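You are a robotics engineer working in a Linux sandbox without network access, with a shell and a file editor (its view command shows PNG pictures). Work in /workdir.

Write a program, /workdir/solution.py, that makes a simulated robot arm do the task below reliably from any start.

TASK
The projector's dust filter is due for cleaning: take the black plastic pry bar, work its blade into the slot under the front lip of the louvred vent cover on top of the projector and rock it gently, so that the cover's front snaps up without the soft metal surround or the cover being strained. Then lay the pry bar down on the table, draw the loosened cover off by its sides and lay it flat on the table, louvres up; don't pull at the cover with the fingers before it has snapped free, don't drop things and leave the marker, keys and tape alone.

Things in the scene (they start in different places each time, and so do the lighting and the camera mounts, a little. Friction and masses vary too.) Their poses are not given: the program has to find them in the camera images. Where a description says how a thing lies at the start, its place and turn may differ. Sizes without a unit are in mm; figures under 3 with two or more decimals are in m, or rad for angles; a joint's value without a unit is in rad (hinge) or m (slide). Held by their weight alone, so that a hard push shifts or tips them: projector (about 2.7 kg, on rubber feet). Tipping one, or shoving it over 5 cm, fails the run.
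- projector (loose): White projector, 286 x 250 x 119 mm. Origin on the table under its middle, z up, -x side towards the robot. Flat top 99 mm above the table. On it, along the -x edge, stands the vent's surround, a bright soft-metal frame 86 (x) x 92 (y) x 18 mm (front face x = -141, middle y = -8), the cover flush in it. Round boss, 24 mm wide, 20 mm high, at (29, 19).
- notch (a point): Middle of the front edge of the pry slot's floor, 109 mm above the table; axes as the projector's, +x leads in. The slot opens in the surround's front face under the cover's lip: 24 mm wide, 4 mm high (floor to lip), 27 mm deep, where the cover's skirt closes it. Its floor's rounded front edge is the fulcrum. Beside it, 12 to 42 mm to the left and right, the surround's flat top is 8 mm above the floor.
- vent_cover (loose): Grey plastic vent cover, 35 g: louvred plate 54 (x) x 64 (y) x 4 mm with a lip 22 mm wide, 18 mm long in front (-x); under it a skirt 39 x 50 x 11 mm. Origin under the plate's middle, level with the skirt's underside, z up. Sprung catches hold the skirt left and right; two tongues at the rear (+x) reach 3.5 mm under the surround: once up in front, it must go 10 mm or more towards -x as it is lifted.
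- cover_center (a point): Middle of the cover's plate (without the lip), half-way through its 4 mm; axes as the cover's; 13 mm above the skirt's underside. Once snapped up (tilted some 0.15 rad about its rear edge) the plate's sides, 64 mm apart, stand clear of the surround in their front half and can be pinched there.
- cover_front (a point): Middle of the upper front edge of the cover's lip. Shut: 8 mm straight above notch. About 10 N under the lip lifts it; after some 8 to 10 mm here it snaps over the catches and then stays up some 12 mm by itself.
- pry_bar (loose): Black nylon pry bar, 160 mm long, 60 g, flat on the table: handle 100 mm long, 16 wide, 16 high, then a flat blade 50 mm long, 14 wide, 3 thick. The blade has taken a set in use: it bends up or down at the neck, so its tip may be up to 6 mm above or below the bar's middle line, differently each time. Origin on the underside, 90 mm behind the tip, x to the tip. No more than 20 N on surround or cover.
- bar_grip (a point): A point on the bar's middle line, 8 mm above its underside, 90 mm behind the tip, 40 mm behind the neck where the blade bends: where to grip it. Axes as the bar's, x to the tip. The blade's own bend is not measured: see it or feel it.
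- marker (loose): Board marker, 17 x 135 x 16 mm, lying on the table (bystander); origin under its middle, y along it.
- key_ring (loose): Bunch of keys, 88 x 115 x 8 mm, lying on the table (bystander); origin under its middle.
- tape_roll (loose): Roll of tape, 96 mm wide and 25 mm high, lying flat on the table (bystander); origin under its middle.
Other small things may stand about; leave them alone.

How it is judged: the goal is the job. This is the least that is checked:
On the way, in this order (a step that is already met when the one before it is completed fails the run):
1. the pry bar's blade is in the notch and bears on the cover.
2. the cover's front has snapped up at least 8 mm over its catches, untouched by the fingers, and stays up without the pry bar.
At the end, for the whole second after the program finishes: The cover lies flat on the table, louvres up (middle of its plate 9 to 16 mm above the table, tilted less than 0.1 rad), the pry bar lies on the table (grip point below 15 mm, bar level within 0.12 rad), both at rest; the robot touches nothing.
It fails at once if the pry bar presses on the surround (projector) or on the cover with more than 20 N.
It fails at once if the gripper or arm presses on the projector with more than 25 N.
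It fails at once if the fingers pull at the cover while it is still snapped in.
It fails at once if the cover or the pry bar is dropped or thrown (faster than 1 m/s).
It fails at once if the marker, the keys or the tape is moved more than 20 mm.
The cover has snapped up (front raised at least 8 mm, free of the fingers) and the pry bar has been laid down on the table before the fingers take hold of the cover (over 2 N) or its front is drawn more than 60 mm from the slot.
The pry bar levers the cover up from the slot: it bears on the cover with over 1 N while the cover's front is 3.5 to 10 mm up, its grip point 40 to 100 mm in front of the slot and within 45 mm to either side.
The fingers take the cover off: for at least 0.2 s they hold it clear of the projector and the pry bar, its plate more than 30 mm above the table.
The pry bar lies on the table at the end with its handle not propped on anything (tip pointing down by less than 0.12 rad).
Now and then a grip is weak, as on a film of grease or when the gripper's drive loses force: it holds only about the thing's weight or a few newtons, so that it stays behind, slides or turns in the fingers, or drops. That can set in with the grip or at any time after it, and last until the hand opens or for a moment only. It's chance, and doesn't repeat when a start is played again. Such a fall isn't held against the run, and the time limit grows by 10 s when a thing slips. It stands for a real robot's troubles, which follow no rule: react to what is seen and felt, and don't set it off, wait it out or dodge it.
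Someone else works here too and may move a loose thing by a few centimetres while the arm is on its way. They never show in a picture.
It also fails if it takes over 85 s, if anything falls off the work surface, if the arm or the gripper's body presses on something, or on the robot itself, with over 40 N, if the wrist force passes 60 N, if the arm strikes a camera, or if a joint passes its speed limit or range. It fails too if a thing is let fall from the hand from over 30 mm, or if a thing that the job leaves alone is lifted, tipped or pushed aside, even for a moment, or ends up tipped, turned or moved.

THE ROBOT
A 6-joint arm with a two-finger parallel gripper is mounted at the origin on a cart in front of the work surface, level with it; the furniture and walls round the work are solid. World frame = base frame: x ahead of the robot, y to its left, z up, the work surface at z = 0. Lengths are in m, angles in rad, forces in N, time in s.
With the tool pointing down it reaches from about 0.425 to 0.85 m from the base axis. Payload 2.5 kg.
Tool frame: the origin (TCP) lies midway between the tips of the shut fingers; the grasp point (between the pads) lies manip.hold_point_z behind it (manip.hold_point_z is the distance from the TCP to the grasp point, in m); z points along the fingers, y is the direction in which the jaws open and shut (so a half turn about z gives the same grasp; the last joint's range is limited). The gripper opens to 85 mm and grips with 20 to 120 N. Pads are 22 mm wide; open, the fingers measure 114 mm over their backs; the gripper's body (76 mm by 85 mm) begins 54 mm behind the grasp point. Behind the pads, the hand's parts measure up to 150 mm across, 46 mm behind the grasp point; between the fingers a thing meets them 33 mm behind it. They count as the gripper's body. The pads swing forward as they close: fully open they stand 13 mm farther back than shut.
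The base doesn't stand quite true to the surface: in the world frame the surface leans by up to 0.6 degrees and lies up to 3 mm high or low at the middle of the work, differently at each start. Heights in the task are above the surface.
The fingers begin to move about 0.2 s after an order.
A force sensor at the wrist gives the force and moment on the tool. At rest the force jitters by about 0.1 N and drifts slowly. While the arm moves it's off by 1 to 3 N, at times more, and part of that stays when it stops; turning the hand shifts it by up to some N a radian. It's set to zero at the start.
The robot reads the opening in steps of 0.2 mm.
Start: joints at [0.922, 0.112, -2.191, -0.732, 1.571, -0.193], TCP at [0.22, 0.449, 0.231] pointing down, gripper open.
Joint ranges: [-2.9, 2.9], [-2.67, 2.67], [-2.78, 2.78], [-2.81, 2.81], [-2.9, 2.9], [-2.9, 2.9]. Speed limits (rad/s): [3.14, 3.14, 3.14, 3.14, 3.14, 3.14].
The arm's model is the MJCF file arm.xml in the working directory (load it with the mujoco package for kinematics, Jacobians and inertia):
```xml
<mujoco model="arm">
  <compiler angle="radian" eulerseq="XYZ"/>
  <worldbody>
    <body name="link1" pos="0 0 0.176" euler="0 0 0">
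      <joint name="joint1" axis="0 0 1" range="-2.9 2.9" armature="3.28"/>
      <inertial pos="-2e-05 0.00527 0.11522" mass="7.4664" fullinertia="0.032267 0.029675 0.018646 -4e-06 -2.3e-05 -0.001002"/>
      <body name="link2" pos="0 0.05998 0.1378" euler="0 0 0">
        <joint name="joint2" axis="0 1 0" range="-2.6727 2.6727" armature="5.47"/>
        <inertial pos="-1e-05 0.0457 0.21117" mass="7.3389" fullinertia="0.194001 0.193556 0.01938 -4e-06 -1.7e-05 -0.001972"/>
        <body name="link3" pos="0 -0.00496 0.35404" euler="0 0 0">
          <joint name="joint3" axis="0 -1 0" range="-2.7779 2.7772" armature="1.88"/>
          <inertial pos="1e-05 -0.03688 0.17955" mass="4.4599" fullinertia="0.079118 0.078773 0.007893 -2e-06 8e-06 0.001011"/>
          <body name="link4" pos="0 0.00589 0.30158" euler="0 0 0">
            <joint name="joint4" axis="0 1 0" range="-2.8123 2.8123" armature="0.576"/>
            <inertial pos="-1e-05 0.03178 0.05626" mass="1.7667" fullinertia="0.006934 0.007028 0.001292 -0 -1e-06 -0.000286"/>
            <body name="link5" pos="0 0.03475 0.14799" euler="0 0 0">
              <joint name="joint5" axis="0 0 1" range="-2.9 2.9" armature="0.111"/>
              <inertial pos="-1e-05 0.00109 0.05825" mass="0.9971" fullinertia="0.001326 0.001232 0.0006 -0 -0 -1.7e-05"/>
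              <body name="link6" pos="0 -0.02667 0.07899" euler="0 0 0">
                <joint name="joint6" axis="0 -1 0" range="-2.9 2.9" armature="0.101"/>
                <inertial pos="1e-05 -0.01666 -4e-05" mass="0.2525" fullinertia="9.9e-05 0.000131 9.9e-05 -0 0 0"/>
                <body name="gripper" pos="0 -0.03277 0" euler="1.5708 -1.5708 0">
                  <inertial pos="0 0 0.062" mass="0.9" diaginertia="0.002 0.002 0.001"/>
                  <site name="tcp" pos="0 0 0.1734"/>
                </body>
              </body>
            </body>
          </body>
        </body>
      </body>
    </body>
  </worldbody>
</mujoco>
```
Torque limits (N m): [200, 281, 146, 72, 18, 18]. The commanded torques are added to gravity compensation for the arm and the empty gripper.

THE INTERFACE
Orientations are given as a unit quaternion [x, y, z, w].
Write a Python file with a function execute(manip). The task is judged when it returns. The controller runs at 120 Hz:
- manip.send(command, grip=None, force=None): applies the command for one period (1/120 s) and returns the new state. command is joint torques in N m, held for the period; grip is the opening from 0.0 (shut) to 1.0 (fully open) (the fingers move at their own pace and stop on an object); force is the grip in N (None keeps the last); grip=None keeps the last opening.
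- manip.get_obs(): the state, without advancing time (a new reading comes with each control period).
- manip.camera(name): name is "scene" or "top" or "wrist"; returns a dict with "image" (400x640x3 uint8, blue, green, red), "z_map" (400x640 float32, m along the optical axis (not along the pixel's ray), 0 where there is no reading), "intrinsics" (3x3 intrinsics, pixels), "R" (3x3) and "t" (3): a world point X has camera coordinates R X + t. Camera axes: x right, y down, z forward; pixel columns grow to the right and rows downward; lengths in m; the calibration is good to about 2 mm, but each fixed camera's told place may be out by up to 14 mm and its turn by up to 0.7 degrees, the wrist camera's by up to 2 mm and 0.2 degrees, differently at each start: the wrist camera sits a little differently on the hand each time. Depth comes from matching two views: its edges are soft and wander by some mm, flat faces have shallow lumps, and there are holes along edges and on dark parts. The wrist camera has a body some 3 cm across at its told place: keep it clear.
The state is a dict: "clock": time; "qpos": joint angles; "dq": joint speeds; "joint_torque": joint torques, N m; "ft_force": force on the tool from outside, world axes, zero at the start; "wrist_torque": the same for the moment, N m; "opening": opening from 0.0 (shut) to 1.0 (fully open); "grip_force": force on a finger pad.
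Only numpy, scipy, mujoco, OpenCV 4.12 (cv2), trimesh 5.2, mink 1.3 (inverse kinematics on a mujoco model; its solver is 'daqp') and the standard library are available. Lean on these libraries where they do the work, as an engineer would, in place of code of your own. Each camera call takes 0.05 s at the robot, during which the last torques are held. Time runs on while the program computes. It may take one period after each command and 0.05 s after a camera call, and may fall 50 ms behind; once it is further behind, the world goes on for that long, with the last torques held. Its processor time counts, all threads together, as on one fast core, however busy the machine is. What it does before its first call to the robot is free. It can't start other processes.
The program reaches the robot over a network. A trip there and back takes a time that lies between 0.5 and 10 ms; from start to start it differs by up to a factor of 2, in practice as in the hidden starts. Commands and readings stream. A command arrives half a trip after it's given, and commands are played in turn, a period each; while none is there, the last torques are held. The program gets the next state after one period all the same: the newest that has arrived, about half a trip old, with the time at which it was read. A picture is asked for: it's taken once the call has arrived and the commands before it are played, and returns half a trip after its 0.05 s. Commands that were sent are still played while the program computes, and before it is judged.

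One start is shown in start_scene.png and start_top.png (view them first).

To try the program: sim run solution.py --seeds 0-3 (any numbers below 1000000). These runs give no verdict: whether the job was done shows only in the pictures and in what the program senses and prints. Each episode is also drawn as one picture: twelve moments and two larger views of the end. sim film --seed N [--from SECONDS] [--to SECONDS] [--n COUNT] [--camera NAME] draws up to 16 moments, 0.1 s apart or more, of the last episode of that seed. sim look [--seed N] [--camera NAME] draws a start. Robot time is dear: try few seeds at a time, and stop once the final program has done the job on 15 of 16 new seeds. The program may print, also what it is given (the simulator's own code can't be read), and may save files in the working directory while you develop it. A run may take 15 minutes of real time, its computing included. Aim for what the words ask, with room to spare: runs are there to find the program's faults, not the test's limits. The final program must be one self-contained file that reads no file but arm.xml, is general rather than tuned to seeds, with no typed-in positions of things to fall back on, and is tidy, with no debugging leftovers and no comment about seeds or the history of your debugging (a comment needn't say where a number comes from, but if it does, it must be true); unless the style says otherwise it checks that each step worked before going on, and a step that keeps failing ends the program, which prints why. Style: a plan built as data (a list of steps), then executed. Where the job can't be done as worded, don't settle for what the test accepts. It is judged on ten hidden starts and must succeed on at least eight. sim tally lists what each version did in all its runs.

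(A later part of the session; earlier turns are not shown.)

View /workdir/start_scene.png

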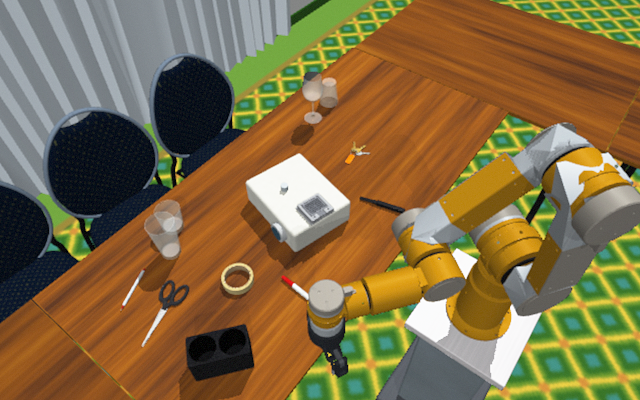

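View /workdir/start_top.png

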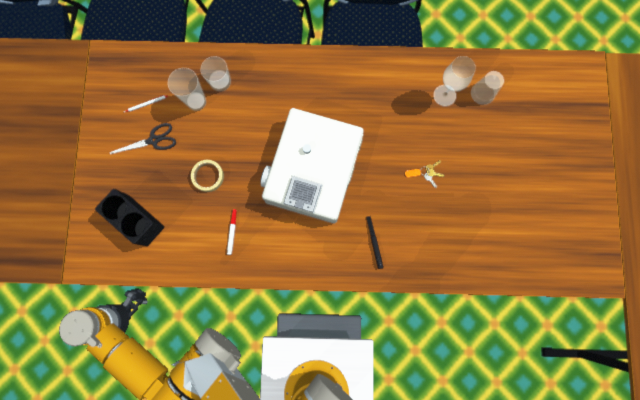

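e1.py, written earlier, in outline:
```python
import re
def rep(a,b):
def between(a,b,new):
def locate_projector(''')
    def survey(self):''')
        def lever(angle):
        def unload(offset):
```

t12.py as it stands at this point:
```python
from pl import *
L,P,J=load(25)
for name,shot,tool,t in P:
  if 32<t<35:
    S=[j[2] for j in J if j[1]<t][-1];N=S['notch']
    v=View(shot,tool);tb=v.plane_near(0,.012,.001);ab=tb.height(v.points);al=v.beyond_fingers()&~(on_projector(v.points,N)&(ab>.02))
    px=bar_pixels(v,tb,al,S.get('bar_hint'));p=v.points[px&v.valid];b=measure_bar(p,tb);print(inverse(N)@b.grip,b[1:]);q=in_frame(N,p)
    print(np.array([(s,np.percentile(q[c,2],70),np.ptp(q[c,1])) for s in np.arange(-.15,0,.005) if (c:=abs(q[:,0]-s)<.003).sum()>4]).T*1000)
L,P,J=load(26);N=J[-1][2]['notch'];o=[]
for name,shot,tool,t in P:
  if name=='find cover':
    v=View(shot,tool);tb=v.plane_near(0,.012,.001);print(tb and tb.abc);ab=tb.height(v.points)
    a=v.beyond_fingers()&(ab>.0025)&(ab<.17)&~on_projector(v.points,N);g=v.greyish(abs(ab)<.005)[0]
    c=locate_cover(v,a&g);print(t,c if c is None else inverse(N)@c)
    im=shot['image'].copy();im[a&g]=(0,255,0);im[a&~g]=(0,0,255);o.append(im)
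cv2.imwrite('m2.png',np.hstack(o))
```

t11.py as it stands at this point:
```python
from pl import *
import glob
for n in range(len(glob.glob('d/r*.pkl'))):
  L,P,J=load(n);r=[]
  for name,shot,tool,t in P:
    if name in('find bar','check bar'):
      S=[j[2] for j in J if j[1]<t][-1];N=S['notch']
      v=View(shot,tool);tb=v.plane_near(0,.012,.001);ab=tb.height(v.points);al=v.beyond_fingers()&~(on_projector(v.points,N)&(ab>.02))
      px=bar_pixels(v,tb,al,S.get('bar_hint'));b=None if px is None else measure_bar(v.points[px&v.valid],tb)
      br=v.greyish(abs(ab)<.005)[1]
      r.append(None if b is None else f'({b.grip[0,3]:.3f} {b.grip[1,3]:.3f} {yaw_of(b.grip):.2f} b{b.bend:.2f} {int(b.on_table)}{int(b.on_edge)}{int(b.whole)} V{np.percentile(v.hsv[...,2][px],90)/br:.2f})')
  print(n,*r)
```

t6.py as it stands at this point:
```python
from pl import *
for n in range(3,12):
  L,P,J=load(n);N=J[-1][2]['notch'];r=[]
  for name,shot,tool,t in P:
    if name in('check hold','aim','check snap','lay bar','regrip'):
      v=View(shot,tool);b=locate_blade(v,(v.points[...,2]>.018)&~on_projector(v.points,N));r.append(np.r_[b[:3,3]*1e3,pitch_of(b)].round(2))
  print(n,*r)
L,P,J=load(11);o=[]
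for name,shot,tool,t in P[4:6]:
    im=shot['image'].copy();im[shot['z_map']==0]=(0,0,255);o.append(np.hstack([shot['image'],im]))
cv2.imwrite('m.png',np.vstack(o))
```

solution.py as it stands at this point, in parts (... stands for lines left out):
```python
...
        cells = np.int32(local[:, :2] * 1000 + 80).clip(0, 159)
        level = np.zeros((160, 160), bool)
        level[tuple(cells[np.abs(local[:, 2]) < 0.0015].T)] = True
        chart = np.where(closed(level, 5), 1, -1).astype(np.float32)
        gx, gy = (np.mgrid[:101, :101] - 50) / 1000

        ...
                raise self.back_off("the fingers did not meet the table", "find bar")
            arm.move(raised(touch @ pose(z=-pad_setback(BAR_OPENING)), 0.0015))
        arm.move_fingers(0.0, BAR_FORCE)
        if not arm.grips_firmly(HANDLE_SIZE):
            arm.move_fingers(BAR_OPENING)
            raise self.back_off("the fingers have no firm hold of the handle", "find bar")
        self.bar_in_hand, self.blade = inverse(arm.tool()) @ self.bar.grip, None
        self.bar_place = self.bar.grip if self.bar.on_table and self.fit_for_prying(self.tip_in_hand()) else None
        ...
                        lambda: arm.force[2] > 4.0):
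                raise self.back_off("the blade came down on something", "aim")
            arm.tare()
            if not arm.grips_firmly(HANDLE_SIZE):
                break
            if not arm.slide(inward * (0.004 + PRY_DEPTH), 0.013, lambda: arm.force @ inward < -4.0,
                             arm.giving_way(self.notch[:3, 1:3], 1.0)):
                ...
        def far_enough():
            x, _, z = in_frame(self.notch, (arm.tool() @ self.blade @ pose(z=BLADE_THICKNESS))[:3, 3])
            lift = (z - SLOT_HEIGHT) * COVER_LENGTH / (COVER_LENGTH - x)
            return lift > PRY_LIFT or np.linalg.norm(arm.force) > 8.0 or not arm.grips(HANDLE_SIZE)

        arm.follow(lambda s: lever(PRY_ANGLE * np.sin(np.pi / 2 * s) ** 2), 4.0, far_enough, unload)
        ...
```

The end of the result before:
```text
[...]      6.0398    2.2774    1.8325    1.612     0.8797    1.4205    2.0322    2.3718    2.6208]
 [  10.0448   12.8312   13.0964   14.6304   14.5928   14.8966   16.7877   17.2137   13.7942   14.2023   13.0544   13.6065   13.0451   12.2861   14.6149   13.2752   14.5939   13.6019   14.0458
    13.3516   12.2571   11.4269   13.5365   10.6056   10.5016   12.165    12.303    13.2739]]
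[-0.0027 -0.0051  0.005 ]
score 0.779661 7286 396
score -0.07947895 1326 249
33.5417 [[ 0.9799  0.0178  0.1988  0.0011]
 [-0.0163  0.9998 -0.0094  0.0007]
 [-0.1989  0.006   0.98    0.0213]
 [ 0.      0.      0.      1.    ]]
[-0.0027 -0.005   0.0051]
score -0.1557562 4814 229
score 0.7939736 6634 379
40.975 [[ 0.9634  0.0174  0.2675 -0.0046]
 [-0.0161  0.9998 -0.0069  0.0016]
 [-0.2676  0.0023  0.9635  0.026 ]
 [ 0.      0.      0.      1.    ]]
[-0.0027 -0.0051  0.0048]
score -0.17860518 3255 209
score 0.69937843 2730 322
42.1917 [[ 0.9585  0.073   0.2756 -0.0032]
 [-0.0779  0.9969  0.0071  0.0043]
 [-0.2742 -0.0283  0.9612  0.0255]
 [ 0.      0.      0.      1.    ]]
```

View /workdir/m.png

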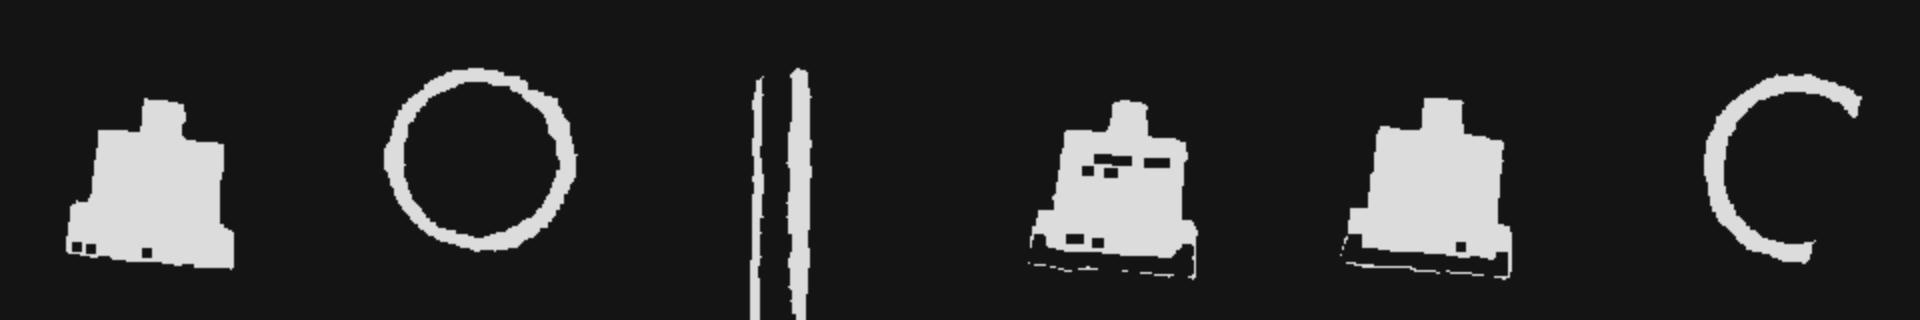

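```bash
cd /workdir; cat > e11.py <<'E'
import e1
from e1 import rep,between
rep("np.where(closed(level, 5), 1, -1).astype(np.float32)","cv2.GaussianBlur(np.float32(np.where(closed(level, 5), 1, -1)), (0, 0), 1.2)")
rep("> 8.0 or not arm.grips(HANDLE_SIZE)","> 8.0 or not arm.grips_firmly(HANDLE_SIZE)")
rep('''            if not arm.grips_firmly(HANDLE_SIZE):
                break
''','''            if not arm.grips_firmly(HANDLE_SIZE):
                raise self.back_off("the grip on the pry bar has given way", "regrip")
''')
open('solution.py','w').write(e1.s)
E
python e11.py; python t12.py | tail -18; python t11.py | cut -c1-170 | tail -12; python t6.py; cat solution.py | sed -n '1,330p'
```

```bash
cd /workdir; sed -n '/^class Job/,$p' solution.py; awk 'length>120{print FILENAME": "FNR": "length}' solution.py
```

```text
     6.0398    2.2774    1.8325    1.612     0.8797    1.4205    2.0322    2.3718    2.6208]
 [  10.0448   12.8312   13.0964   14.6304   14.5928   14.8966   16.7877   17.2137   13.7942   14.2023   13.0544   13.6065   13.0451   12.2861   14.6149   13.2752   14.5939   13.6019   14.0458
    13.3516   12.2571   11.4269   13.5365   10.6056   10.5016   12.165    12.303    13.2739]]
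[-0.0027 -0.0051  0.005 ]
33.5417 [[ 0.9799  0.0178  0.1988  0.0011]
 [-0.0163  0.9998 -0.0094  0.0007]
 [-0.1989  0.006   0.98    0.0213]
 [ 0.      0.      0.      1.    ]]
[-0.0027 -0.005   0.0051]
40.975 [[ 0.9634  0.0174  0.2675 -0.0046]
 [-0.0161  0.9998 -0.0069  0.0016]
 [-0.2676  0.0023  0.9635  0.026 ]
 [ 0.      0.      0.      1.    ]]
[-0.0027 -0.0051  0.0048]
42.1917 [[ 0.9606  0.0346  0.2756 -0.0042]
 [-0.038   0.9993  0.0071  0.0028]
 [-0.2752 -0.0173  0.9612  0.0258]
 [ 0.      0.      0.      1.    ]]
16
17 (0.495 -0.227 0.43 b0.03 101 V0.45) (0.495 -0.226 0.43 b0.04 101 V0.44) (0.496 -0.225 0.43 b0.04 101 V0.44)
18 (0.420 -0.302 0.07 b0.01 101 V0.36) (0.420 -0.302 0.07 b0.01 101 V0.35) (0.422 -0.302 0.08 b0.02 101 V0.36)
19 (0.556 0.323 -0.12 b0.06 101 V0.55) (0.556 0.323 -0.13 b0.04 101 V0.56)
20 (0.438 -0.251 0.22 b-0.03 101 V0.55) (0.440 -0.251 0.22 b-0.03 101 V0.57) (0.442 -0.250 0.21 b-0.02 101 V0.56)
21 (0.377 0.249 -0.22 b-0.02 101 V0.30) (0.377 0.249 -0.21 b-0.02 101 V0.29) (0.379 0.249 -0.21 b-0.02 101 V0.29)
22 (0.509 -0.351 0.26 b-0.04 101 V0.43) (0.509 -0.351 0.27 b-0.05 101 V0.42) (0.485 -0.516 -0.81 b-0.05 101 V0.43) (0.488 -0.517 -0.80 b-0.04 101 V0.43)
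23 (0.503 0.205 -0.49 b-0.05 101 V0.35) (0.503 0.205 -0.49 b-0.04 101 V0.41) (0.437 0.337 0.65 b-0.05 101 V0.34) (0.439 0.340 0.66 b-0.05 101 V0.34)
24 (0.556 0.323 -0.12 b0.06 101 V0.55) (0.556 0.323 -0.13 b0.04 101 V0.56) (0.559 0.324 -0.11 b0.03 101 V0.56)
25 (0.409 0.346 0.26 b0.04 101 V0.40) (0.439 0.363 0.26 b0.05 101 V0.41) None None (0.451 0.051 -0.27 b0.00 000 V0.25) (0.452 0.049 -0.26 b0.05 000 V0.37) (0.442 0.193 -2
26 (0.495 -0.227 0.43 b0.03 101 V0.45) (0.495 -0.226 0.43 b0.04 101 V0.44) (0.496 -0.225 0.44 b0.04 101 V0.44)
27 (0.440 0.196 -0.42 b-0.02 101 V0.49) (0.439 0.196 -0.40 b-0.02 101 V0.48) (0.443 0.196 -0.40 b-0.02 101 V0.47)
3 [ 80.22   0.07 -33.64  -0.42] [ 80.09   0.02 -33.58  -0.42] [ 80.08  -0.01 -33.69  -0.42] [ 80.15   0.06 -33.64  -0.42]
4 [ 78.78  -0.2  -39.37  -0.43] [ 78.68  -0.19 -39.33  -0.43] [ 78.72  -0.19 -39.39  -0.43] [ 78.66  -0.18 -39.38  -0.43]
5 [ 78.29  -0.26 -36.57  -0.42] [ 78.09  -0.28 -36.6   -0.42] [ 78.24  -0.32 -36.67  -0.42] [ 78.18  -0.26 -36.63  -0.42]
6 [ 80.18  -0.33 -31.38  -0.41] [ 80.18  -0.42 -31.5   -0.41] [ 80.11  -0.37 -31.43  -0.41] [ 80.13  -0.37 -31.51  -0.41]
7 [ 77.06  -0.12 -40.63  -0.42] [ 77.01  -0.15 -40.64  -0.41] [ 77.09  -0.18 -40.55  -0.41] [ 77.02  -0.13 -40.6   -0.41]
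8 [ 77.17  -0.02 -38.26  -0.42] [ 77.02  -0.06 -38.32  -0.42] [ 77.09   0.02 -38.29  -0.42] [ 77.14  -0.08 -38.4   -0.42]
9 [ 79.51  -0.45 -33.82  -0.42] [ 79.46  -0.51 -33.8   -0.42] [ 79.46  -0.57 -33.76  -0.42] [ 79.45  -0.44 -33.77  -0.42]
10 [ 77.68  -0.24 -37.42  -0.41] [ 77.67  -0.26 -37.4   -0.41] [ 77.74  -0.31 -37.44  -0.41] [ 77.72  -0.26 -37.39  -0.41]
11 [ 75.5   -0.11 -38.36  -0.42] [ 75.37  -0.22 -38.74  -0.42] [ 75.39  -0.24 -38.77  -0.42] [ 76.79   0.01 -38.41  -0.42] [ 76.65   0.1  -38.37  -0.42] [ 76.64   0.04 -38.27  -0.41] [ 76.8    0.01 -38.36  -0.41]
"""Pry the vent cover off the projector, then lay the pry bar and the cover on the table.

The job is the list PLAN at the end of the file. Every step checks its own result and, if that is
wrong, names the step to go back to. Poses are 4x4 matrices; units are m, rad, N and s.
"""
from collections import Counter, namedtuple
from itertools import product

import cv2
import mink
import mujoco
import numpy as np
from scipy import ndimage
from scipy.spatial.transform import Rotation

# Arm and gripper
DT = 1 / 120
KP, KD, KI = 750.0, 44.0, 3500.0
DRY_FRICTION = np.array([2.7, 5.5, 2.2, 1.6, 0.35, 0.35])
VISCOUS_FRICTION = np.array([2.3, 3.5, 1.4, 1.0, 0.16, 0.15])
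UNSTICK_RATE = np.array([3.0, 3.0, 4.0, 15.0, 15.0, 15.0])    # how much a joint's error counts as speed
TOP_JOINT_SPEED = 1.7
ELBOW_RANGE = -2.62, -0.7   # between folded and stretched, for reaching a thing
LEAST_RADIUS = 0.34
FULL_OPENING = 0.085
PAD_HALF_WIDTH = 0.011
BLADE_STIFFNESS = 2500.0    # N/m at the tip of the held bar

# Sizes of the things
PROJECTOR_TOP = 0.099
PROJECTOR_BOX = np.array([[-0.002, -0.12, -0.109], [0.284, 0.135, -0.01]])    # from the notch
SURROUND_LENGTH, SURROUND_HEIGHT = 0.086, 0.018
SURROUND_HALF_WIDTH = 0.042
SLOT_BELOW_TOP = 0.008
SLOT_HEIGHT = 0.004
COVER_LENGTH = 0.072        # from the lip's front edge to the rear edge that it turns about
COVER_HEIGHT = 0.015
LIP_LENGTH, LIP_WIDTH = 0.018, 0.022
PLATE_LENGTH, PLATE_WIDTH = 0.054, 0.064
BAR_LENGTH, HANDLE_LENGTH, HANDLE_SIZE = 0.160, 0.100, 0.016
TIP_FROM_GRIP, BLADE_LENGTH, BLADE_THICKNESS = 0.090, 0.050, 0.003
BAR_BOX = np.array([[-0.07, -0.008, -0.008], [0.09, 0.008, 0.008]])             # from the grip point

# How the job is done
TRAVEL_HEIGHT = 0.16
VENT_VIEW_HEIGHT = 0.19
# The hand leans over the blade to leave the elbow room to rock: more so, the nearer the slot is.
BAR_LEAN = (0.48, 0.54), (0.54, 0.42)
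BAR_OPENING, BAR_FORCE = 0.045, 110.0
COVER_OPENING, COVER_FORCE = 0.075, 40.0
COVER_SHUT = 0.056          # shutting further would swing the pads down on to a cover that has slipped
LIGHT_FORCE = 20.0
PRY_DEPTH = 0.018
PRY_ANGLE = 0.5             # most that the bar is rocked
PRY_LIFT = 0.012            # most that the lip is levered up
SNAPPED_LIFT = 0.008
PINCH_FROM_LIP = 0.034


class StepFailed(Exception):
    """A step did not work; `resume` names the step to go on with (default: the same again)."""

    def __init__(self, reason, resume=None):
        super().__init__(reason)
        self.resume = resume


# ------------------------------------------------------------------------------------- geometry

def pose(x=0.0, y=0.0, z=0.0, yaw=0.0, pitch=0.0):
    """A frame whose x axis is turned by `yaw` and then raised by `pitch`."""
    T = np.eye(4)
    T[:3, :3] = Rotation.from_euler("ZY", [yaw, -pitch]).as_matrix()
    T[:3, 3] = x, y, z
    return T


def hand_down(x=0.0, y=0.0, z=0.0, yaw=0.0, lean=0.0):
    """A tool pose with the fingers down and the wrist leaning by `lean` towards `yaw`."""
    return pose(x, y, z, yaw, -lean) @ np.diag([1.0, -1.0, -1.0, 1.0])


def shifted(T, offset):
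    T = T.copy()
    T[:3, 3] += offset
    return T


def raised(T, height):
    return shifted(T, [0.0, 0.0, height])


def inverse(T):
    return np.linalg.inv(T)


def in_frame(T, points):
    return (points - T[:3, 3]) @ T[:3, :3]


def yaw_of(T):
    return np.arctan2(T[1, 0], T[0, 0])


def pitch_of(T):
    return np.arcsin(T[2, 0])


def level(T):
    """The upright frame with the same origin and heading."""
    return pose(*T[:3, 3], yaw_of(T))


def in_box(points, low, high, margin=0.0):
    return np.all((points > np.asarray(low) - margin) & (points < np.asarray(high) + margin), axis=-1)


def ease(s):
    return s ** 3 * (10 - 15 * s + 6 * s * s)


def pad_setback(opening):
    """How far the finger tips stand behind the TCP: each swings on a 57 mm link."""
    return 0.057 - np.sqrt(0.057 ** 2 - (opening / 2 - 0.006) ** 2)


def hand_is_clear(tool, opening, obstacles):
    """Whether fingers, knuckles, body and wrist camera keep away from the points."""
    points, reach = in_frame(tool, obstacles), opening / 2 + 0.016
    parts = [((-0.014, -reach, -0.06), (0.014, reach, 0.0)),
             ((-0.022, -0.074, -0.11), (0.022, 0.074, -0.055)),
             ((-0.042, -0.048, -0.27), (0.042, 0.048, -0.068)),
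             ((0.04, -0.05, -0.168), (0.092, 0.0, -0.118))]
    return sum(in_box(points, *part, 0.004).sum() for part in parts) < 3


class Plane:
    """A near-level plane z = a x + b y + c, fitted to the majority of the points."""

    def __init__(self, points, tolerance):
        points = points[::len(points) // 3000 + 1].astype(float)
        basis = np.c_[points[:, :2], np.ones(len(points))]
        self.abc = np.array([0.0, 0.0, np.median(points[:, 2])])
        for widen in (6, 3, 1.5, 1, 1):
            near = np.abs(basis @ self.abc - points[:, 2]) < widen * tolerance
            self.abc = np.linalg.lstsq(basis[near], points[near, 2], rcond=None)[0]

    def z(self, x, y):
        return self.abc[0] * x + self.abc[1] * y + self.abc[2]

    def height(self, points):
        return points[..., 2] - self.z(points[..., 0], points[..., 1])

    def frame(self, x, y, yaw, height=0.0):
        """A frame `height` above the plane and parallel to it."""
        normal = np.array([-self.abc[0], -self.abc[1], 1.0])
        ahead = np.array([np.cos(yaw), np.sin(yaw), 0.0])
        ahead[2] = self.abc[:2] @ ahead[:2]
        normal, ahead = normal / np.linalg.norm(normal), ahead / np.linalg.norm(ahead)
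        T = pose(x, y, self.z(x, y) + height)
        T[:3, :3] = np.c_[ahead, np.cross(normal, ahead), normal]
        return T


# ------------------------------------------------------------------------------------------ arm

class Arm:
    """Torque control that follows tool poses, with moves that stop at or give way to forces."""

    def __init__(self, manip):
        self.model = mujoco.MjModel.from_xml_path("arm.xml")
        self.model.opt.gravity[:] = 0
        self.data = mujoco.MjData(self.model)
        self.configuration = mink.Configuration(self.model)
        self.task = mink.FrameTask("tcp", "site", position_cost=1.0, orientation_cost=0.3)
        self.limits = [mink.ConfigurationLimit(self.model)]
        self.manip = manip
        self.state = manip.get_obs()
        self.q, self.dq = self.state["qpos"].copy(), np.zeros(6)
        self.ddq, self.integral = np.zeros(6), np.zeros(6)
        self.target = self.tool()
        self.grip, self.grip_force = 1.0, COVER_FORCE
        self.smooth_force, self.force_zero = np.zeros(3), np.zeros(3)
        self.camera_error = np.zeros(3)
        self.settled_opening, self.q_when_last_held = FULL_OPENING, self.q

    @property
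    def force(self):
        return self.smooth_force - self.force_zero

    @property
    def opening(self):
        return self.state["opening"] * FULL_OPENING

    def tool(self, q=None):
        """The tool pose at the given joint angles, or the measured one."""
        self.data.qpos[:] = self.state["qpos"] if q is None else q
        mujoco.mj_kinematics(self.model, self.data)
        T = np.eye(4)
        T[:3, :3], T[:3, 3] = self.data.site_xmat[0].reshape(3, 3), self.data.site_xpos[0]
        return T

    def solve(self, T, q, iterations):
        self.configuration.update(q)
        self.task.set_target(mink.SE3.from_matrix(T))
        for _ in range(iterations):
            step = mink.solve_ik(self.configuration, [self.task], 1.0, "daqp", 1e-8, limits=self.limits)
            self.configuration.integrate_inplace(step / max(1.0, np.abs(step).max() / 0.5), 1.0)
        return self.configuration.q.copy()

    def reaches(self, T):
        bearing = np.arctan2(T[1, 3], T[0, 3])
        q = self.solve(T, np.array([bearing, 0.2, -2.1, -0.7, np.pi / 2, 0.0]), 12)
        return (np.hypot(*T[:2, 3]) > LEAST_RADIUS and np.abs(self.tool(q) - T).max() < 1e-3
                and ELBOW_RANGE[0] < q[2] < ELBOW_RANGE[1] and abs(q[5]) < 2.7)

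    def send(self, torque):
        self.state = self.manip.send(torque, grip=self.grip, force=self.grip_force)
        self.smooth_force += 0.35 * (self.state["ft_force"] - self.smooth_force)
        if self.opening > self.settled_opening - 0.002:
            self.q_when_last_held = self.state["qpos"]

    def tick(self, T):
        """One period of computed-torque control with friction compensation."""
        q = self.solve(T, self.q, 2)
        dq = (q - self.q) / DT
        self.ddq += 0.5 * (np.clip((dq - self.dq) / DT, -15, 15) - self.ddq)
        error = self.q - self.state["qpos"]
        self.q, self.dq, self.target = q, dq, T
        self.integral = np.clip(self.integral + KI * error * DT, -12, 12)
        self.data.qpos[:], self.data.qvel[:] = self.state["qpos"], dq
        self.data.qacc[:] = self.ddq + KP * error + KD * (dq - self.state["dq"]) + self.integral
        mujoco.mj_inverse(self.model, self.data)
        friction = VISCOUS_FRICTION * dq + 0.9 * DRY_FRICTION * np.tanh((dq + UNSTICK_RATE * error) / 0.004)
        self.send(self.data.qfrc_inverse + friction)

    def hold(self, duration):
        for _ in range(round(duration / DT)):
            self.tick(self.target)

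    def tare(self):
        self.hold(0.2)
        self.force_zero = self.smooth_force.copy()

    def look(self, camera="wrist"):
        """Takes a picture at rest; the joints' friction holds the arm while it is worked on."""
        self.hold(0.2)
        self.send(np.zeros(6))
        shot, tool = dict(self.manip.camera(camera)), self.tool()
        if camera == "wrist":
            shot["t"] = shot["t"] + shot["R"] @ tool[:3, :3] @ self.camera_error
        return View(shot, tool)

    def follow(self, path, duration, stop=None, give=None):
        """Follows path(0..1), plus the drift give(offset); returns True if stop() ended it."""
        offset, count = np.zeros(3), max(round(duration / DT), 1)
        for k in range(1, count + 1):
            if give:
                offset += give(offset) * DT
            self.tick(shifted(path(k / count), offset))
            if stop and stop():
                return True
        return False

    def move(self, goal, speed=0.35, stop=None):
        """Moves smoothly to `goal`, on an arc about the base."""
        start = self.target
        a, b = (np.array([np.hypot(*T[:2, 3]), np.arctan2(T[1, 3], T[0, 3]), T[2, 3]]) for T in (start, goal))
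        heading = yaw_of(start) - a[1], yaw_of(goal) - b[1]
        spin = np.diff(np.angle(np.exp(1j * np.array(heading))))[0] + b[1] - a[1]
        rest = Rotation.from_matrix((pose(yaw=spin) @ start)[:3, :3].T @ goal[:3, :3]).as_rotvec()
        length = np.linalg.norm((b - a) * [1, a[0], 1])

        def path(s):
            s = ease(s)
            radius, bearing, z = a + s * (b - a)
            T = pose(radius * np.cos(bearing), radius * np.sin(bearing), z, s * spin)
            T[:3, :3] = T[:3, :3] @ start[:3, :3] @ Rotation.from_rotvec(s * rest).as_matrix()
            return T

        q, joint_step = self.q, 0.0
        for s in np.linspace(0.1, 1, 10):
            q, before = self.solve(path(s), q, 3), q
            joint_step = max(joint_step, np.abs(q - before).max())
            if not ELBOW_RANGE[0] - 0.1 < q[2] < ELBOW_RANGE[1] + 0.3 or np.abs(self.tool(q) - path(s)).max() > 0.01:
                raise StepFailed("the arm cannot make the move")
        duration = max(0.2 + length / speed, 0.2 + 2 * np.sqrt(length), 0.2 + 1.6 * np.sqrt(joint_step),
                       10 * joint_step / TOP_JOINT_SPEED)
        return self.follow(path, duration, stop)

    def slide(self, offset, speed, stop=None, give=None):
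        """Moves along a straight line at a steady speed."""
        start, offset = self.target, np.asarray(offset)
        duration = np.linalg.norm(offset) / speed + 0.15
        ramp = min(0.15 / duration, 0.5)

        def path(s):
            done = s - ramp / 2 + (max(ramp - s, 0) ** 2 - max(s - 1 + ramp, 0) ** 2) / (2 * ramp)
            return shifted(start, offset * done / (1 - ramp))

        return self.follow(path, duration, stop, give)

    def touch_down(self, distance, force, speed=0.01):
        """Goes down until it feels `force`; returns the tool pose there, or None."""
        self.tare()
        if not self.slide([0, 0, -distance], speed, stop=lambda: self.force[2] > force):
            return None
        return self.tool()

    def approach(self, goal, speed):
        """A move that stops if the hand runs into something; returns whether it arrived."""
        self.tare()
        return not self.move(goal, speed, lambda: np.linalg.norm(self.force) > 5.0)

    def grips(self, width):
        """Whether a thing of this width is between the pads, which yield a little to it."""
        return width - 0.004 - self.grip_force / 30000 < self.opening < width + 0.003

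    def grips_firmly(self, width):
        return self.grips(width) and self.state["grip_force"] > 0.5 * self.grip_force

    def giving_way(self, axes, slack, rate=0.0015):
        """A drift along the columns of `axes` that relieves forces of more than `slack`."""
        def give(_):
            along = self.force @ axes
            return axes @ (rate * np.clip(along - np.clip(along, -slack, slack), -10, 10))
        return give

    def set_fingers(self, opening, force=None):
        self.grip = opening / FULL_OPENING
```

```text
class Job:
    """The steps of the plan and what they have found out so far."""

    def __init__(self, manip):
        self.arm = Arm(manip)
        self.parked = self.arm.target
        self.map = TableMap()
        self.table = None
        self.notch = None
        self.notch_doubt = 0.015    # until the wrist camera has measured it
        self.obstacles = None
        self.bar = None
        self.bar_hint = None        # where to look for the bar
        self.bar_place = None       # where to lay it
        self.bar_in_hand = None
        self.blade = None           # in the tool frame
        self.snapped = False
        self.cover = None
        self.cover_hint = None      # where to look for the cover, once it has been moved
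        self.cover_place = None
        self.cover_in_hand = None

    # Moving and looking

    def travel(self, goal):
        """Goes to `goal` by way of the height at which nothing is in the way."""
        arm = self.arm
        if np.linalg.norm(goal[:2, 3] - arm.target[:2, 3]) > 0.05:
            if arm.target[2, 3] < TRAVEL_HEIGHT - 0.02:
                arm.move(raised(arm.target, TRAVEL_HEIGHT - arm.target[2, 3]))
            if goal[2, 3] < TRAVEL_HEIGHT - 0.02:
                arm.move(raised(goal, TRAVEL_HEIGHT - goal[2, 3]))
        arm.move(goal)

    def back_off(self, reason, resume=None):
        """Lifts the hand clear and gives the failure to raise."""
        self.arm.move(raised(self.arm.target, 0.05), 0.15)
        return StepFailed(reason, resume)

    def view_from_above(self, frame, height):
        """A wrist picture with the hand above the origin of `frame`, or as near to that as it can be."""
        T = hand_down(*frame[:2, 3], height, yaw_of(frame))
        if T[:2, 0] @ T[:2, 3] < -0.3 * np.linalg.norm(T[:2, 3]):
            T = T @ pose(yaw=np.pi)
        for _ in range(20):
            if self.arm.reaches(T):
                self.travel(T)
                return self.arm.look()
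            T[:2, 3] *= 1 + 0.025 * np.sign(0.6 - np.hypot(*T[:2, 3]))
        raise StepFailed("the place to look at is out of reach")

    def see_table(self, view):
        self.table = view.plane_near(0.0, 0.012, 0.001) or self.table
        return self.table

    def overview(self):
        view = self.arm.look("top")
        table = view.plane_near(0.0, 0.04, 0.004)
        if table is None:
            raise StepFailed("the top camera does not show the table")
        self.map.update(view, table)
        return view, table

    def see_vent(self):
        """Measures the notch from close by, with the vent beside the held bar; returns the view."""
        for height in (VENT_VIEW_HEIGHT, VENT_VIEW_HEIGHT + 0.08, VENT_VIEW_HEIGHT):
            view = self.view_from_above(self.notch @ pose(-0.01, -0.07), height)
            notch = locate_notch(view, yaw_of(self.notch))
            if notch is not None:
                self.notch, self.notch_doubt = notch, 0.0
                return view
            top = view.plane_near(PROJECTOR_TOP, 0.01, 0.001)
            vents = blobs(np.abs(top.height(view.points) - SURROUND_HEIGHT) < 0.004, 1500) if top else []
            if vents:
                middle = bounding_box(view.points[max(vents, key=np.sum)])[0]
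                self.notch = pose(*middle, self.notch[2, 3], yaw_of(self.notch)) @ pose(x=-SURROUND_LENGTH / 2)
        raise StepFailed("the wrist camera does not show the vent")

    def projector(self):
        return projector_points(self.notch, self.notch_doubt)

    def where_lost(self):
        return level(self.arm.tool(self.arm.q_when_last_held))

    # Laying things down

    def free_place(self, spots, near, hand_at, taken):
        """An upright frame on bare table with room round the `spots` on its x axis, within reach."""
        projector = self.projector()
        clearance, cells = self.map.clearance(np.vstack([projector, *taken])), self.map.cells
        radius = np.linalg.norm(cells, axis=2)
        for turn in (0.0, 0.6, -0.6):
            yaws = np.arctan2(cells[..., 1], cells[..., 0]) + turn
            ahead = np.array([np.cos(yaws), np.sin(yaws)]) / self.map.CELL
            room = np.min([ndimage.map_coordinates(clearance, np.indices(radius.shape) + spot * ahead, order=1)
                           for spot in spots], axis=0)
            merit = np.minimum(room, 0.1) - 0.05 * np.linalg.norm(cells - near[:2, 3], axis=2)
            merit[(radius < 0.48) | (radius > 0.75) | (room < 0.065)] = -np.inf
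            for _ in range(12):
                best = np.unravel_index(merit.argmax(), merit.shape)
                if np.isinf(merit[best]):
                    break
                place = self.table.frame(*cells[best], yaws[best])
                if self.arm.reaches(hand_at(place)) and hand_is_clear(hand_at(place), FULL_OPENING, projector):
                    return place
                merit[np.linalg.norm(cells - cells[best], axis=2) < 0.025] = -np.inf
        raise StepFailed("there is no free place on the table")

    @staticmethod
    def hand_for(resting, in_hand, ends):
        """The tool pose that lays a held thing as `resting`, or on one of its `ends` if it hangs askew."""
        tool = resting @ inverse(in_hand)
        lean = -pitch_of(tool)
        excess = lean - np.clip(lean, -0.25, 0.7)
        tool = tool @ pose(pitch=-excess)
        lowest = [min((T @ pose(*end))[2, 3] for end in ends) for T in (resting, tool @ in_hand)]
        return raised(tool, lowest[0] - lowest[1])

    def set_down(self, resting, in_hand, ends, opening):
        """Lowers the held thing on to the table, tips it flat if it hangs askew, and lets go."""
        arm = self.arm
        goal = self.hand_for(resting, in_hand, ends)
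        if arm.approach(raised(goal, 0.005), 0.07):
            arm.touch_down(0.02, 2.0)
        tilt = pitch_of(arm.tool() @ in_hand)
        if abs(tilt) > 0.05:
            start, thing = arm.target, arm.tool() @ in_hand
            pivot = min(((thing @ pose(*end))[:3, 3] for end in ends), key=lambda point: point[2])
            lever = start[:3, 3] - pivot
            arm.move_fingers(arm.grip * FULL_OPENING, LIGHT_FORCE)
            arm.follow(lambda s: shifted(start, Rotation.from_rotvec(thing[:3, 1] * tilt * ease(s)).apply(lever) - lever),
                       0.6 + 2 * abs(tilt), lambda: np.linalg.norm(arm.force) > 12)
        if self.table.height(arm.tool()[:3, 3]) > 0.03 and arm.state["grip_force"] > 0.1:
            raise self.back_off("something is in the way above the table")
        arm.move_fingers(opening)
        arm.move(raised(arm.target, 0.03), 0.15)

    # The pry bar

    def calibrate(self):
        error = wrist_camera_error(self.arm.look())
        if error is None:
            raise StepFailed("the wrist camera does not show the finger pads")
        self.arm.camera_error = error

    def survey(self):
        if not np.allclose(self.arm.target, self.parked, atol=1e-3):
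            self.travel(self.parked)
        view, self.table = self.overview()
        notch = locate_projector(view, self.table)
        if notch is None and self.notch is None:
            raise StepFailed("the top camera does not show the projector")
        if self.notch is None or (notch is not None and np.linalg.norm((notch - self.notch)[:2, 3]) > 0.03):
            self.notch, self.notch_doubt = notch, 0.015
        pixels = bar_pixels(view, self.table, self.table.height(view.points) < 0.03)
        if pixels is None:
            pixels = bar_pixels(view, self.table, True)
        if pixels is None:
            raise StepFailed("the top camera does not show the pry bar")
        middle, _, _, yaw = bounding_box(view.points[pixels])
        self.bar_hint = pose(*middle, 0, yaw)

    def see_bar(self, height):
        view = self.view_from_above(self.bar_hint, height)
        table = self.see_table(view)
        above = table.height(view.points)
        allowed = view.beyond_fingers() & ~(on_projector(view.points, self.notch) & (above > 0.02))
        pixels = bar_pixels(view, table, allowed, self.bar_hint)
        bar = None if pixels is None else measure_bar(view.points[pixels & view.valid], table)
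        if bar is None:
            return False
        self.bar, self.bar_hint = bar, level(bar.grip)
        others = view.points[view.valid & ~grown(~view.beyond_fingers() | (above < 0.005), 3)][::8]
        self.obstacles = others[~in_box(in_frame(bar.grip, others), *BAR_BOX, 0.008)]
        return True

    def find_bar(self):
        """Looks from close by; from high up first if the bar's place is only roughly known."""
        def seen_closely():
            gap = np.linalg.norm(self.projector()[:, :2] - self.bar_hint[:2, 3], axis=1).min()
            height = 0.22 if not self.bar.on_table else TRAVEL_HEIGHT if gap < 0.11 else 0.12
            return self.see_bar(height) and (self.bar.whole or not self.bar.on_table)

        self.arm.set_fingers(FULL_OPENING)
        if self.arm.target[2, 3] < 0.08 and seen_closely():
            return
        if not any(self.see_bar(height) and seen_closely() for height in (0.25, 0.35)):
            raise StepFailed("the wrist camera does not show the pry bar", "survey")

    def bar_grasp(self):
        """The first grasp that is within reach and clear of things; the one for prying comes first."""
        obstacles = np.vstack([self.obstacles, self.projector()])
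        best_lean = np.interp(np.linalg.norm(self.notch[:2, 3]), *BAR_LEAN) - self.bar.bend
        for turn, back, lean in product((0.0, np.pi), (0.0, 0.025, 0.05), (best_lean, 0.3, 0.15, 0.0, -0.25)):
            dip = PAD_HALF_WIDTH * abs(np.sin(lean)) - HANDLE_SIZE / 2
            grasp = level(self.bar.grip @ pose(x=-back)) @ hand_down(z=dip, yaw=turn, lean=lean)
            if self.arm.reaches(grasp) and hand_is_clear(grasp, BAR_OPENING, obstacles):
                return grasp
        raise StepFailed("the hand cannot get at the pry bar", "find bar")

    def take_bar(self):
        arm = self.arm
        if self.bar.on_edge and not self.snapped:
            raise StepFailed("the pry bar lies on its side, blade upright", "find bar")
        grasp = self.bar_grasp()
        arm.set_fingers(BAR_OPENING, BAR_FORCE)
        if not self.bar.on_table or not hand_is_clear(raised(grasp, 0.03), 0.15, self.projector()):
            arm.move(raised(grasp, max(TRAVEL_HEIGHT - grasp[2, 3], 0.05)))
        arm.move(raised(grasp, 0.025))
        if not arm.approach(raised(grasp, 0.002), 0.05):
            raise self.back_off("the fingers met something on the way to the pry bar", "find bar")
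        if self.bar.on_table:
            touch = arm.touch_down(0.014, 2.5)
            if touch is None:
                raise self.back_off("the fingers did not meet the table", "find bar")
            arm.move(raised(touch @ pose(z=-pad_setback(BAR_OPENING)), 0.0015))
        arm.move_fingers(0.0, BAR_FORCE)
        if not arm.grips_firmly(HANDLE_SIZE):
            arm.move_fingers(BAR_OPENING)
            raise self.back_off("the fingers have no firm hold of the handle", "find bar")
        self.bar_in_hand, self.blade = inverse(arm.tool()) @ self.bar.grip, None
        self.bar_place = self.bar.grip if self.bar.on_table and self.fit_for_prying(self.tip_in_hand()) else None
        if not self.bar.on_table:
            arm.tare()
            arm.slide(self.notch[:3, :3] @ [-0.03, 0, 0.003], 0.02, None, arm.giving_way(np.eye(3), 2.0))
        arm.move(raised(arm.target, 0.05), 0.15)

    def grip_to_tip(self):
        return (pose(x=TIP_FROM_GRIP - BLADE_LENGTH, pitch=self.bar.bend)
                @ pose(BLADE_LENGTH, 0, -BLADE_THICKNESS / 2))

    def tip_in_hand(self):
        return self.bar_in_hand @ self.grip_to_tip()

    def fit_for_prying(self, blade):
        """Whether a bar held like this can be put into the slot and rocked."""
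        rocked = self.notch @ pose(PRY_DEPTH, 0, 0.009, pitch=PRY_ANGLE - 0.05) @ inverse(blade)
        return (blade[0, 0] > 0 and 0.1 < -pitch_of(blade) < 0.66 and abs(blade[2, 3] - blade[0, 3] * blade[2, 0] / blade[0, 0]) < 0.025
                and 0.075 < np.linalg.norm(blade[:3, 3]) < 0.102 and self.arm.reaches(rocked))

    def require_bar(self):
        if not self.arm.grips(HANDLE_SIZE):
            self.bar_hint, self.bar_in_hand = self.where_lost(), None
            self.arm.move(raised(self.arm.target, max(TRAVEL_HEIGHT - self.arm.target[2, 3], 0.0)))
            raise StepFailed("the pry bar has slipped out of the hand", "find bar")

    def bar_has_shifted(self, view):
        """Measures the held blade again and tells whether it is no longer where it was."""
        allowed = (self.table.height(view.points) > 0.015) & ~on_projector(view.points, self.notch)
        faces_camera = self.bar_in_hand[0, 0] > 0
        before, blade = self.blade, locate_blade(view, allowed) if faces_camera else None
        if blade is None:
            return True
        self.blade, self.bar_in_hand = blade, blade @ inverse(self.grip_to_tip())
        return before is not None and np.linalg.norm((blade - before)[:3, 3]) > 0.002

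    def require_good_hold(self, view):
        self.require_bar()
        if self.bar_has_shifted(view) or not self.arm.grips_firmly(HANDLE_SIZE):
            raise StepFailed("the pry bar does not sit firmly in the fingers", "regrip")
        if not self.fit_for_prying(self.blade):
            raise StepFailed("the pry bar is not held right for prying", "regrip")

    def check_hold(self):
        self.require_good_hold(self.arm.look())

    def aim(self):
        view = self.see_vent()
        self.snapped = lip_lift(view, self.notch) > SNAPPED_LIFT
        if not self.snapped:
            self.require_good_hold(view)

    def blade_to(self, x, y, z, pitch=0.0):
        """The tool pose that puts the underside of the blade's tip at a place relative to the notch."""
        return self.notch @ pose(x, y, z, pitch=pitch) @ inverse(self.blade)

    def feel_surround(self):
        """Touches the surround's top with the blade's tip, which gives the slot's exact height."""
        arm, force = self.arm, 1.3

        def above(height):
            return self.blade_to(0.004, 0.019, SLOT_BELOW_TOP + height, -0.04)

        arm.move(above(0.016))
        touch = arm.touch_down(0.008, force, 0.005) if arm.approach(above(0.0035), 0.04) else None
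        if touch is None:
            raise self.back_off("the blade did not feel the surround where it was seen", "aim")
        felt = in_frame(self.notch, (touch @ self.blade)[:3, 3])[2] + force / BLADE_STIFFNESS
        self.notch = self.notch @ pose(z=felt - SLOT_BELOW_TOP)
        arm.move(above(0.002))

    def insert_blade(self):
        arm, inward = self.arm, self.notch[:3, 0]
        arm.move(self.blade_to(-0.005, 0.0, SLOT_BELOW_TOP + 0.002), 0.08)
        for trim in (0.0, -0.0008, 0.0008):
            if arm.move(self.blade_to(-0.004, 0.0, (SLOT_HEIGHT - BLADE_THICKNESS) / 2 + trim), 0.05,
                        lambda: arm.force[2] > 4.0):
                raise self.back_off("the blade came down on something", "aim")
            arm.tare()
            if not arm.grips_firmly(HANDLE_SIZE):
                raise self.back_off("the grip on the pry bar has given way", "regrip")
            if not arm.slide(inward * (0.004 + PRY_DEPTH), 0.013, lambda: arm.force @ inward < -4.0,
                             arm.giving_way(self.notch[:3, 1:3], 1.0)):
                return
        arm.move(self.blade_to(-0.012, 0.0, 0.001), 0.03)
        raise self.back_off("the blade does not go into the slot", "aim")

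    def rock(self):
        """Rocks the bar about the slot's front edge, bearing on that edge a little less than on the cover."""
        arm, up = self.arm, self.notch[:3, 2]
        depth, side, floor = in_frame(self.notch, (arm.target @ self.blade)[:3, 3])

        def lever(angle):
            return self.blade_to(depth, side, floor + depth * np.tan(angle), angle)

        def unload(offset):
            pull = arm.force @ up
            drift = 0.001 * (pull - np.clip(pull, -4.0, -1.0))
            return up * (drift if abs(offset @ up + drift * DT) < 0.002 else 0.0)

        def far_enough():
            x, _, z = in_frame(self.notch, (arm.tool() @ self.blade @ pose(z=BLADE_THICKNESS))[:3, 3])
            lift = (z - SLOT_HEIGHT) * COVER_LENGTH / (COVER_LENGTH - x)
            return lift > PRY_LIFT or np.linalg.norm(arm.force) > 8.0 or not arm.grips_firmly(HANDLE_SIZE)

        arm.follow(lambda s: lever(PRY_ANGLE * np.sin(np.pi / 2 * s) ** 2), 4.0, far_enough, unload)
        arm.hold(0.2)
        last = pitch_of(inverse(self.notch) @ arm.target @ self.blade)
        shift = arm.target[:3, 3] - lever(last)[:3, 3]
        arm.follow(lambda s: shifted(lever(last + (0.06 - last) * ease(s)), shift * (1 - ease(s))), 1.2, None,
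                   arm.giving_way(self.notch[:3, :3], 2.0))
        arm.slide(-(arm.target @ self.blade)[:3, 0] * (depth + 0.014), 0.03, None,
                  arm.giving_way(self.notch[:3, 1:3], 2.0))
        arm.move(raised(arm.target, 0.04), 0.15, lambda: arm.force[2] < -6.0)

    def check_snap(self):
        view = self.see_vent()
        self.snapped = lip_lift(view, self.notch) > SNAPPED_LIFT
        if not self.snapped:
            self.require_good_hold(view)
            raise StepFailed("the cover has not snapped up", "feel surround")

    def lay_bar(self):
        arm = self.arm
        ends = [(TIP_FROM_GRIP - BAR_LENGTH, 0, -HANDLE_SIZE / 2), (TIP_FROM_GRIP, 0, -HANDLE_SIZE / 2)]

        def hand_at(place):
            return self.hand_for(place @ pose(z=HANDLE_SIZE / 2), self.bar_in_hand, ends)

        self.require_bar()
        if self.bar_place is None:
            self.bar_place = self.free_place((-0.04, 0.02, 0.08), arm.target, hand_at, []) @ pose(z=HANDLE_SIZE / 2)
        self.travel(raised(self.hand_for(self.bar_place, self.bar_in_hand, ends), 0.085))
        self.bar_has_shifted(arm.look())
        self.require_bar()
        self.set_down(self.bar_place, self.bar_in_hand, ends, BAR_OPENING)
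        self.bar_hint, self.bar_in_hand = self.bar_place, None

    def check_bar(self):
        self.find_bar()
        if not self.bar.on_table:
            raise StepFailed("the pry bar does not lie flat on the table", "take bar")

    # The cover

    def see_cover(self, view):
        table = self.see_table(view)
        above = table.height(view.points)
        loose = view.beyond_fingers() & (above > 0.0025) & (above < 0.17) & ~on_projector(view.points, self.notch)
        loose &= ~in_box(in_frame(np.float32(self.bar.grip), view.points), *BAR_BOX, 0.002)
        self.cover = locate_cover(view, loose & view.greyish(np.abs(above) < 0.005)[0])
        return self.cover is not None

    def cover_lies_flat(self):
        middle = (self.cover @ pose(x=PINCH_FROM_LIP))[:3, 3]
        return abs(self.table.height(middle) - COVER_HEIGHT) < 0.003 and self.cover[2, 2] > np.cos(0.07)

    def find_cover(self):
        self.arm.set_fingers(COVER_OPENING, COVER_FORCE)
        if self.cover_hint is None:
            views = [self.see_vent()]
        else:
            views = (self.view_from_above(hint, height) for hint, height in
                     ((self.cover_hint, 0.2), (self.cover_hint, 0.32), (self.notch, 0.3)))
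        for view in views:
            if abs(lip_lift(view, self.notch)) < 0.004:
                self.snapped, self.cover_hint = False, None
                raise StepFailed("the cover has snapped shut again", "find bar")
            if self.see_cover(view):
                break
        else:
            raise StepFailed("the wrist camera does not show the cover")
        self.cover_hint = level(self.cover @ pose(x=PINCH_FROM_LIP))
        if self.table.height(self.cover[:3, 3]) < 0.008 and self.cover[2, 2] > 0.95:
            raise StepFailed("the cover lies on its louvres")

    def cover_grasp(self):
        """The upright tool pose whose shut pads reach 9 mm below the top of the plate's sides."""
        pinch = self.cover @ pose(x=PINCH_FROM_LIP)
        upright = pinch @ pose(pitch=-np.arctan2(pinch[2, 0], pinch[2, 2]))
        grasps = [upright @ hand_down(z=-0.009, yaw=turn, lean=lean) @ pose(z=pad_setback(PLATE_WIDTH))
                  for lean in (0.0, 0.3) for turn in (0.0, np.pi)]
        grasps.sort(key=lambda grasp: grasp[:2, 0] @ grasp[:2, 3] < -0.25)
        for grasp in grasps:
            if self.arm.reaches(grasp) and hand_is_clear(raised(grasp, 0.005), COVER_OPENING, self.projector()):
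                return grasp
        raise StepFailed("the cover is out of reach", "find cover")

    def choose_cover_place(self):
        self.overview()
        in_hand = inverse(self.cover_grasp()) @ self.cover
        bar = [(self.bar.grip @ pose(x=x))[:3, 3] for x in np.arange(-0.07, 0.091, 0.005)]
        self.cover_place = self.free_place(
            (0.0,), self.notch, lambda place: self.hand_for(place @ COVER_AT_REST, in_hand, COVER_ENDS), bar)

    def take_cover(self):
        """Feels for what lies beside the cover and pinches the plate just above that."""
        arm, grasp = self.arm, self.cover_grasp()
        swing = pad_setback(COVER_OPENING) - pad_setback(PLATE_WIDTH)
        self.travel(raised(grasp, 0.022))
        arrived = arm.approach(raised(grasp, 0.004), 0.04)
        touch = arm.touch_down(0.005 + swing, 2.0, 0.007) if arrived else arm.tool()
        if touch is not None and touch[2, 3] > grasp[2, 3] + 0.003:
            raise self.back_off("the fingers came down on something", "find cover")
        arm.move(grasp if touch is None else raised(touch, swing + 0.001))
        arm.move_fingers(COVER_SHUT, COVER_FORCE, arm.giving_way(arm.target[:3, 1:3], 2.0))
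        if not arm.grips_firmly(PLATE_WIDTH):
            arm.move_fingers(COVER_OPENING)
            raise self.back_off("the fingers have no firm hold of the cover's sides", "find cover")
        self.cover_in_hand = inverse(arm.tool()) @ self.cover

    def require_cover(self):
        if not self.arm.grips(PLATE_WIDTH):
            self.cover_hint = self.where_lost()
            self.arm.move(raised(self.arm.target, max(TRAVEL_HEIGHT - self.arm.target[2, 3], 0.0)))
            raise StepFailed("the cover has slipped out of the hand", "find cover")

    def draw_cover(self):
        """Draws the tongues out from under the surround while the skirt rises out of its well."""
        arm, axes = self.arm, self.notch[:3, :3]
        in_vent = in_box(in_frame(self.notch, arm.target[:3, 3]), (0, -0.02, -0.01), (COVER_LENGTH, 0.02, 0.03))

        def gone_wrong():
            return np.linalg.norm(arm.force) > 10 or not arm.grips(PLATE_WIDTH)

        for leg, speed in DRAW_PATH if in_vent else [((0, 0, 0.04), 0.06)]:
            if arm.slide(axes @ leg, speed, gone_wrong, arm.giving_way(axes, 1.5)):
                arm.move_fingers(COVER_OPENING)
                raise self.back_off("the cover is caught or has slipped", "find cover")

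    def lay_cover(self):
        arm, resting = self.arm, self.cover_place @ COVER_AT_REST
        self.travel(raised(self.hand_for(resting, self.cover_in_hand, COVER_ENDS), 0.05))
        view = arm.look()
        self.require_cover()
        held = in_box(in_frame(view.tool, view.points), (-0.07, -0.03, -0.045), (0.07, 0.03, 0.05))
        cover = locate_cover(view, held & (self.see_table(view).height(view.points) > 0.008))
        if cover is not None:
            self.cover_in_hand = inverse(view.tool) @ cover
        resting = self.table.frame(*self.cover_place[:2, 3], yaw_of(self.cover_place)) @ COVER_AT_REST
        self.set_down(resting, self.cover_in_hand, COVER_ENDS, FULL_OPENING)
        self.cover_hint = self.cover_place

    def check_cover(self):
        if not (self.see_cover(self.view_from_above(self.cover_hint, TRAVEL_HEIGHT)) and self.cover_lies_flat()):
            raise StepFailed("the cover does not lie flat on the table", "find cover")


# ----------------------------------------------------------------------------------------- plan

COVER_AT_REST = pose(x=-COVER_LENGTH / 2, z=COVER_HEIGHT)
COVER_ENDS = [(0.0, 0.0, -0.004), (0.027, 0.0, -COVER_HEIGHT), (0.066, 0.0, -COVER_HEIGHT), (COVER_LENGTH, 0.0, 0.0)]
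DRAW_PATH = [((-0.0035, 0, 0.0035), 0.008), ((-0.008, 0, 0.006), 0.012), ((-0.003, 0, 0.02), 0.03)]


def always(job):
    return True


def cover_shut(job):
    return not job.snapped


def bar_wanted(job):
    return not (job.snapped and job.bar.on_table)


def bar_was_taken(job):
    return job.bar_in_hand is not None


def cover_not_down(job):
    return not job.cover_lies_flat()


def no_place_yet(job):
    return job.cover_place is None and cover_not_down(job)


# `needed` says whether the step is to be done; `then` names its successor if that is not the next one.
Step = namedtuple("Step", "name action needed tries then", defaults=(always, 3, None))

PLAN = [
    Step("calibrate", Job.calibrate),
    Step("survey", Job.survey),
    Step("find bar", Job.find_bar),
    Step("take bar", Job.take_bar, bar_wanted, tries=4),
    Step("check hold", Job.check_hold, cover_shut, tries=4),
    Step("aim", Job.aim, cover_shut, tries=4),
    Step("feel surround", Job.feel_surround, cover_shut),
    Step("insert blade", Job.insert_blade, cover_shut),
    Step("rock", Job.rock, cover_shut),
    Step("check snap", Job.check_snap, cover_shut),
    Step("lay bar", Job.lay_bar, bar_was_taken),
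    Step("check bar", Job.check_bar),
    Step("find cover", Job.find_cover),
    Step("choose place", Job.choose_cover_place, no_place_yet),
    Step("take cover", Job.take_cover, cover_not_down, tries=4),
    Step("draw cover", Job.draw_cover, cover_not_down, tries=4),
    Step("lay cover", Job.lay_cover, cover_not_down),
    Step("check cover", Job.check_cover, then="done"),
    Step("regrip", Job.lay_bar, then="find bar"),
]


def execute(manip):
    job, failures = Job(manip), Counter()
    names = [step.name for step in PLAN]
    name = names[0]
    while name != "done":
        step = PLAN[names.index(name)]
        try:
            if step.needed(job):
                step.action(job)
            name = step.then or names[names.index(name) + 1]
        except StepFailed as failure:
            failures[name] += 1
            print(f"{job.arm.state['clock']:.1f} s, {name}: {failure}")
            if failures[name] >= step.tries:
                print(f"Giving up: '{name}' keeps failing.")
                break
            name = failure.resume or name
    else:
        print(f"Done after {job.arm.state['clock']:.1f} s.")
    job.arm.hold(0.2)
    job.arm.send(np.zeros(6))
solution.py: 779: 122
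solution.py: 886: 136
```

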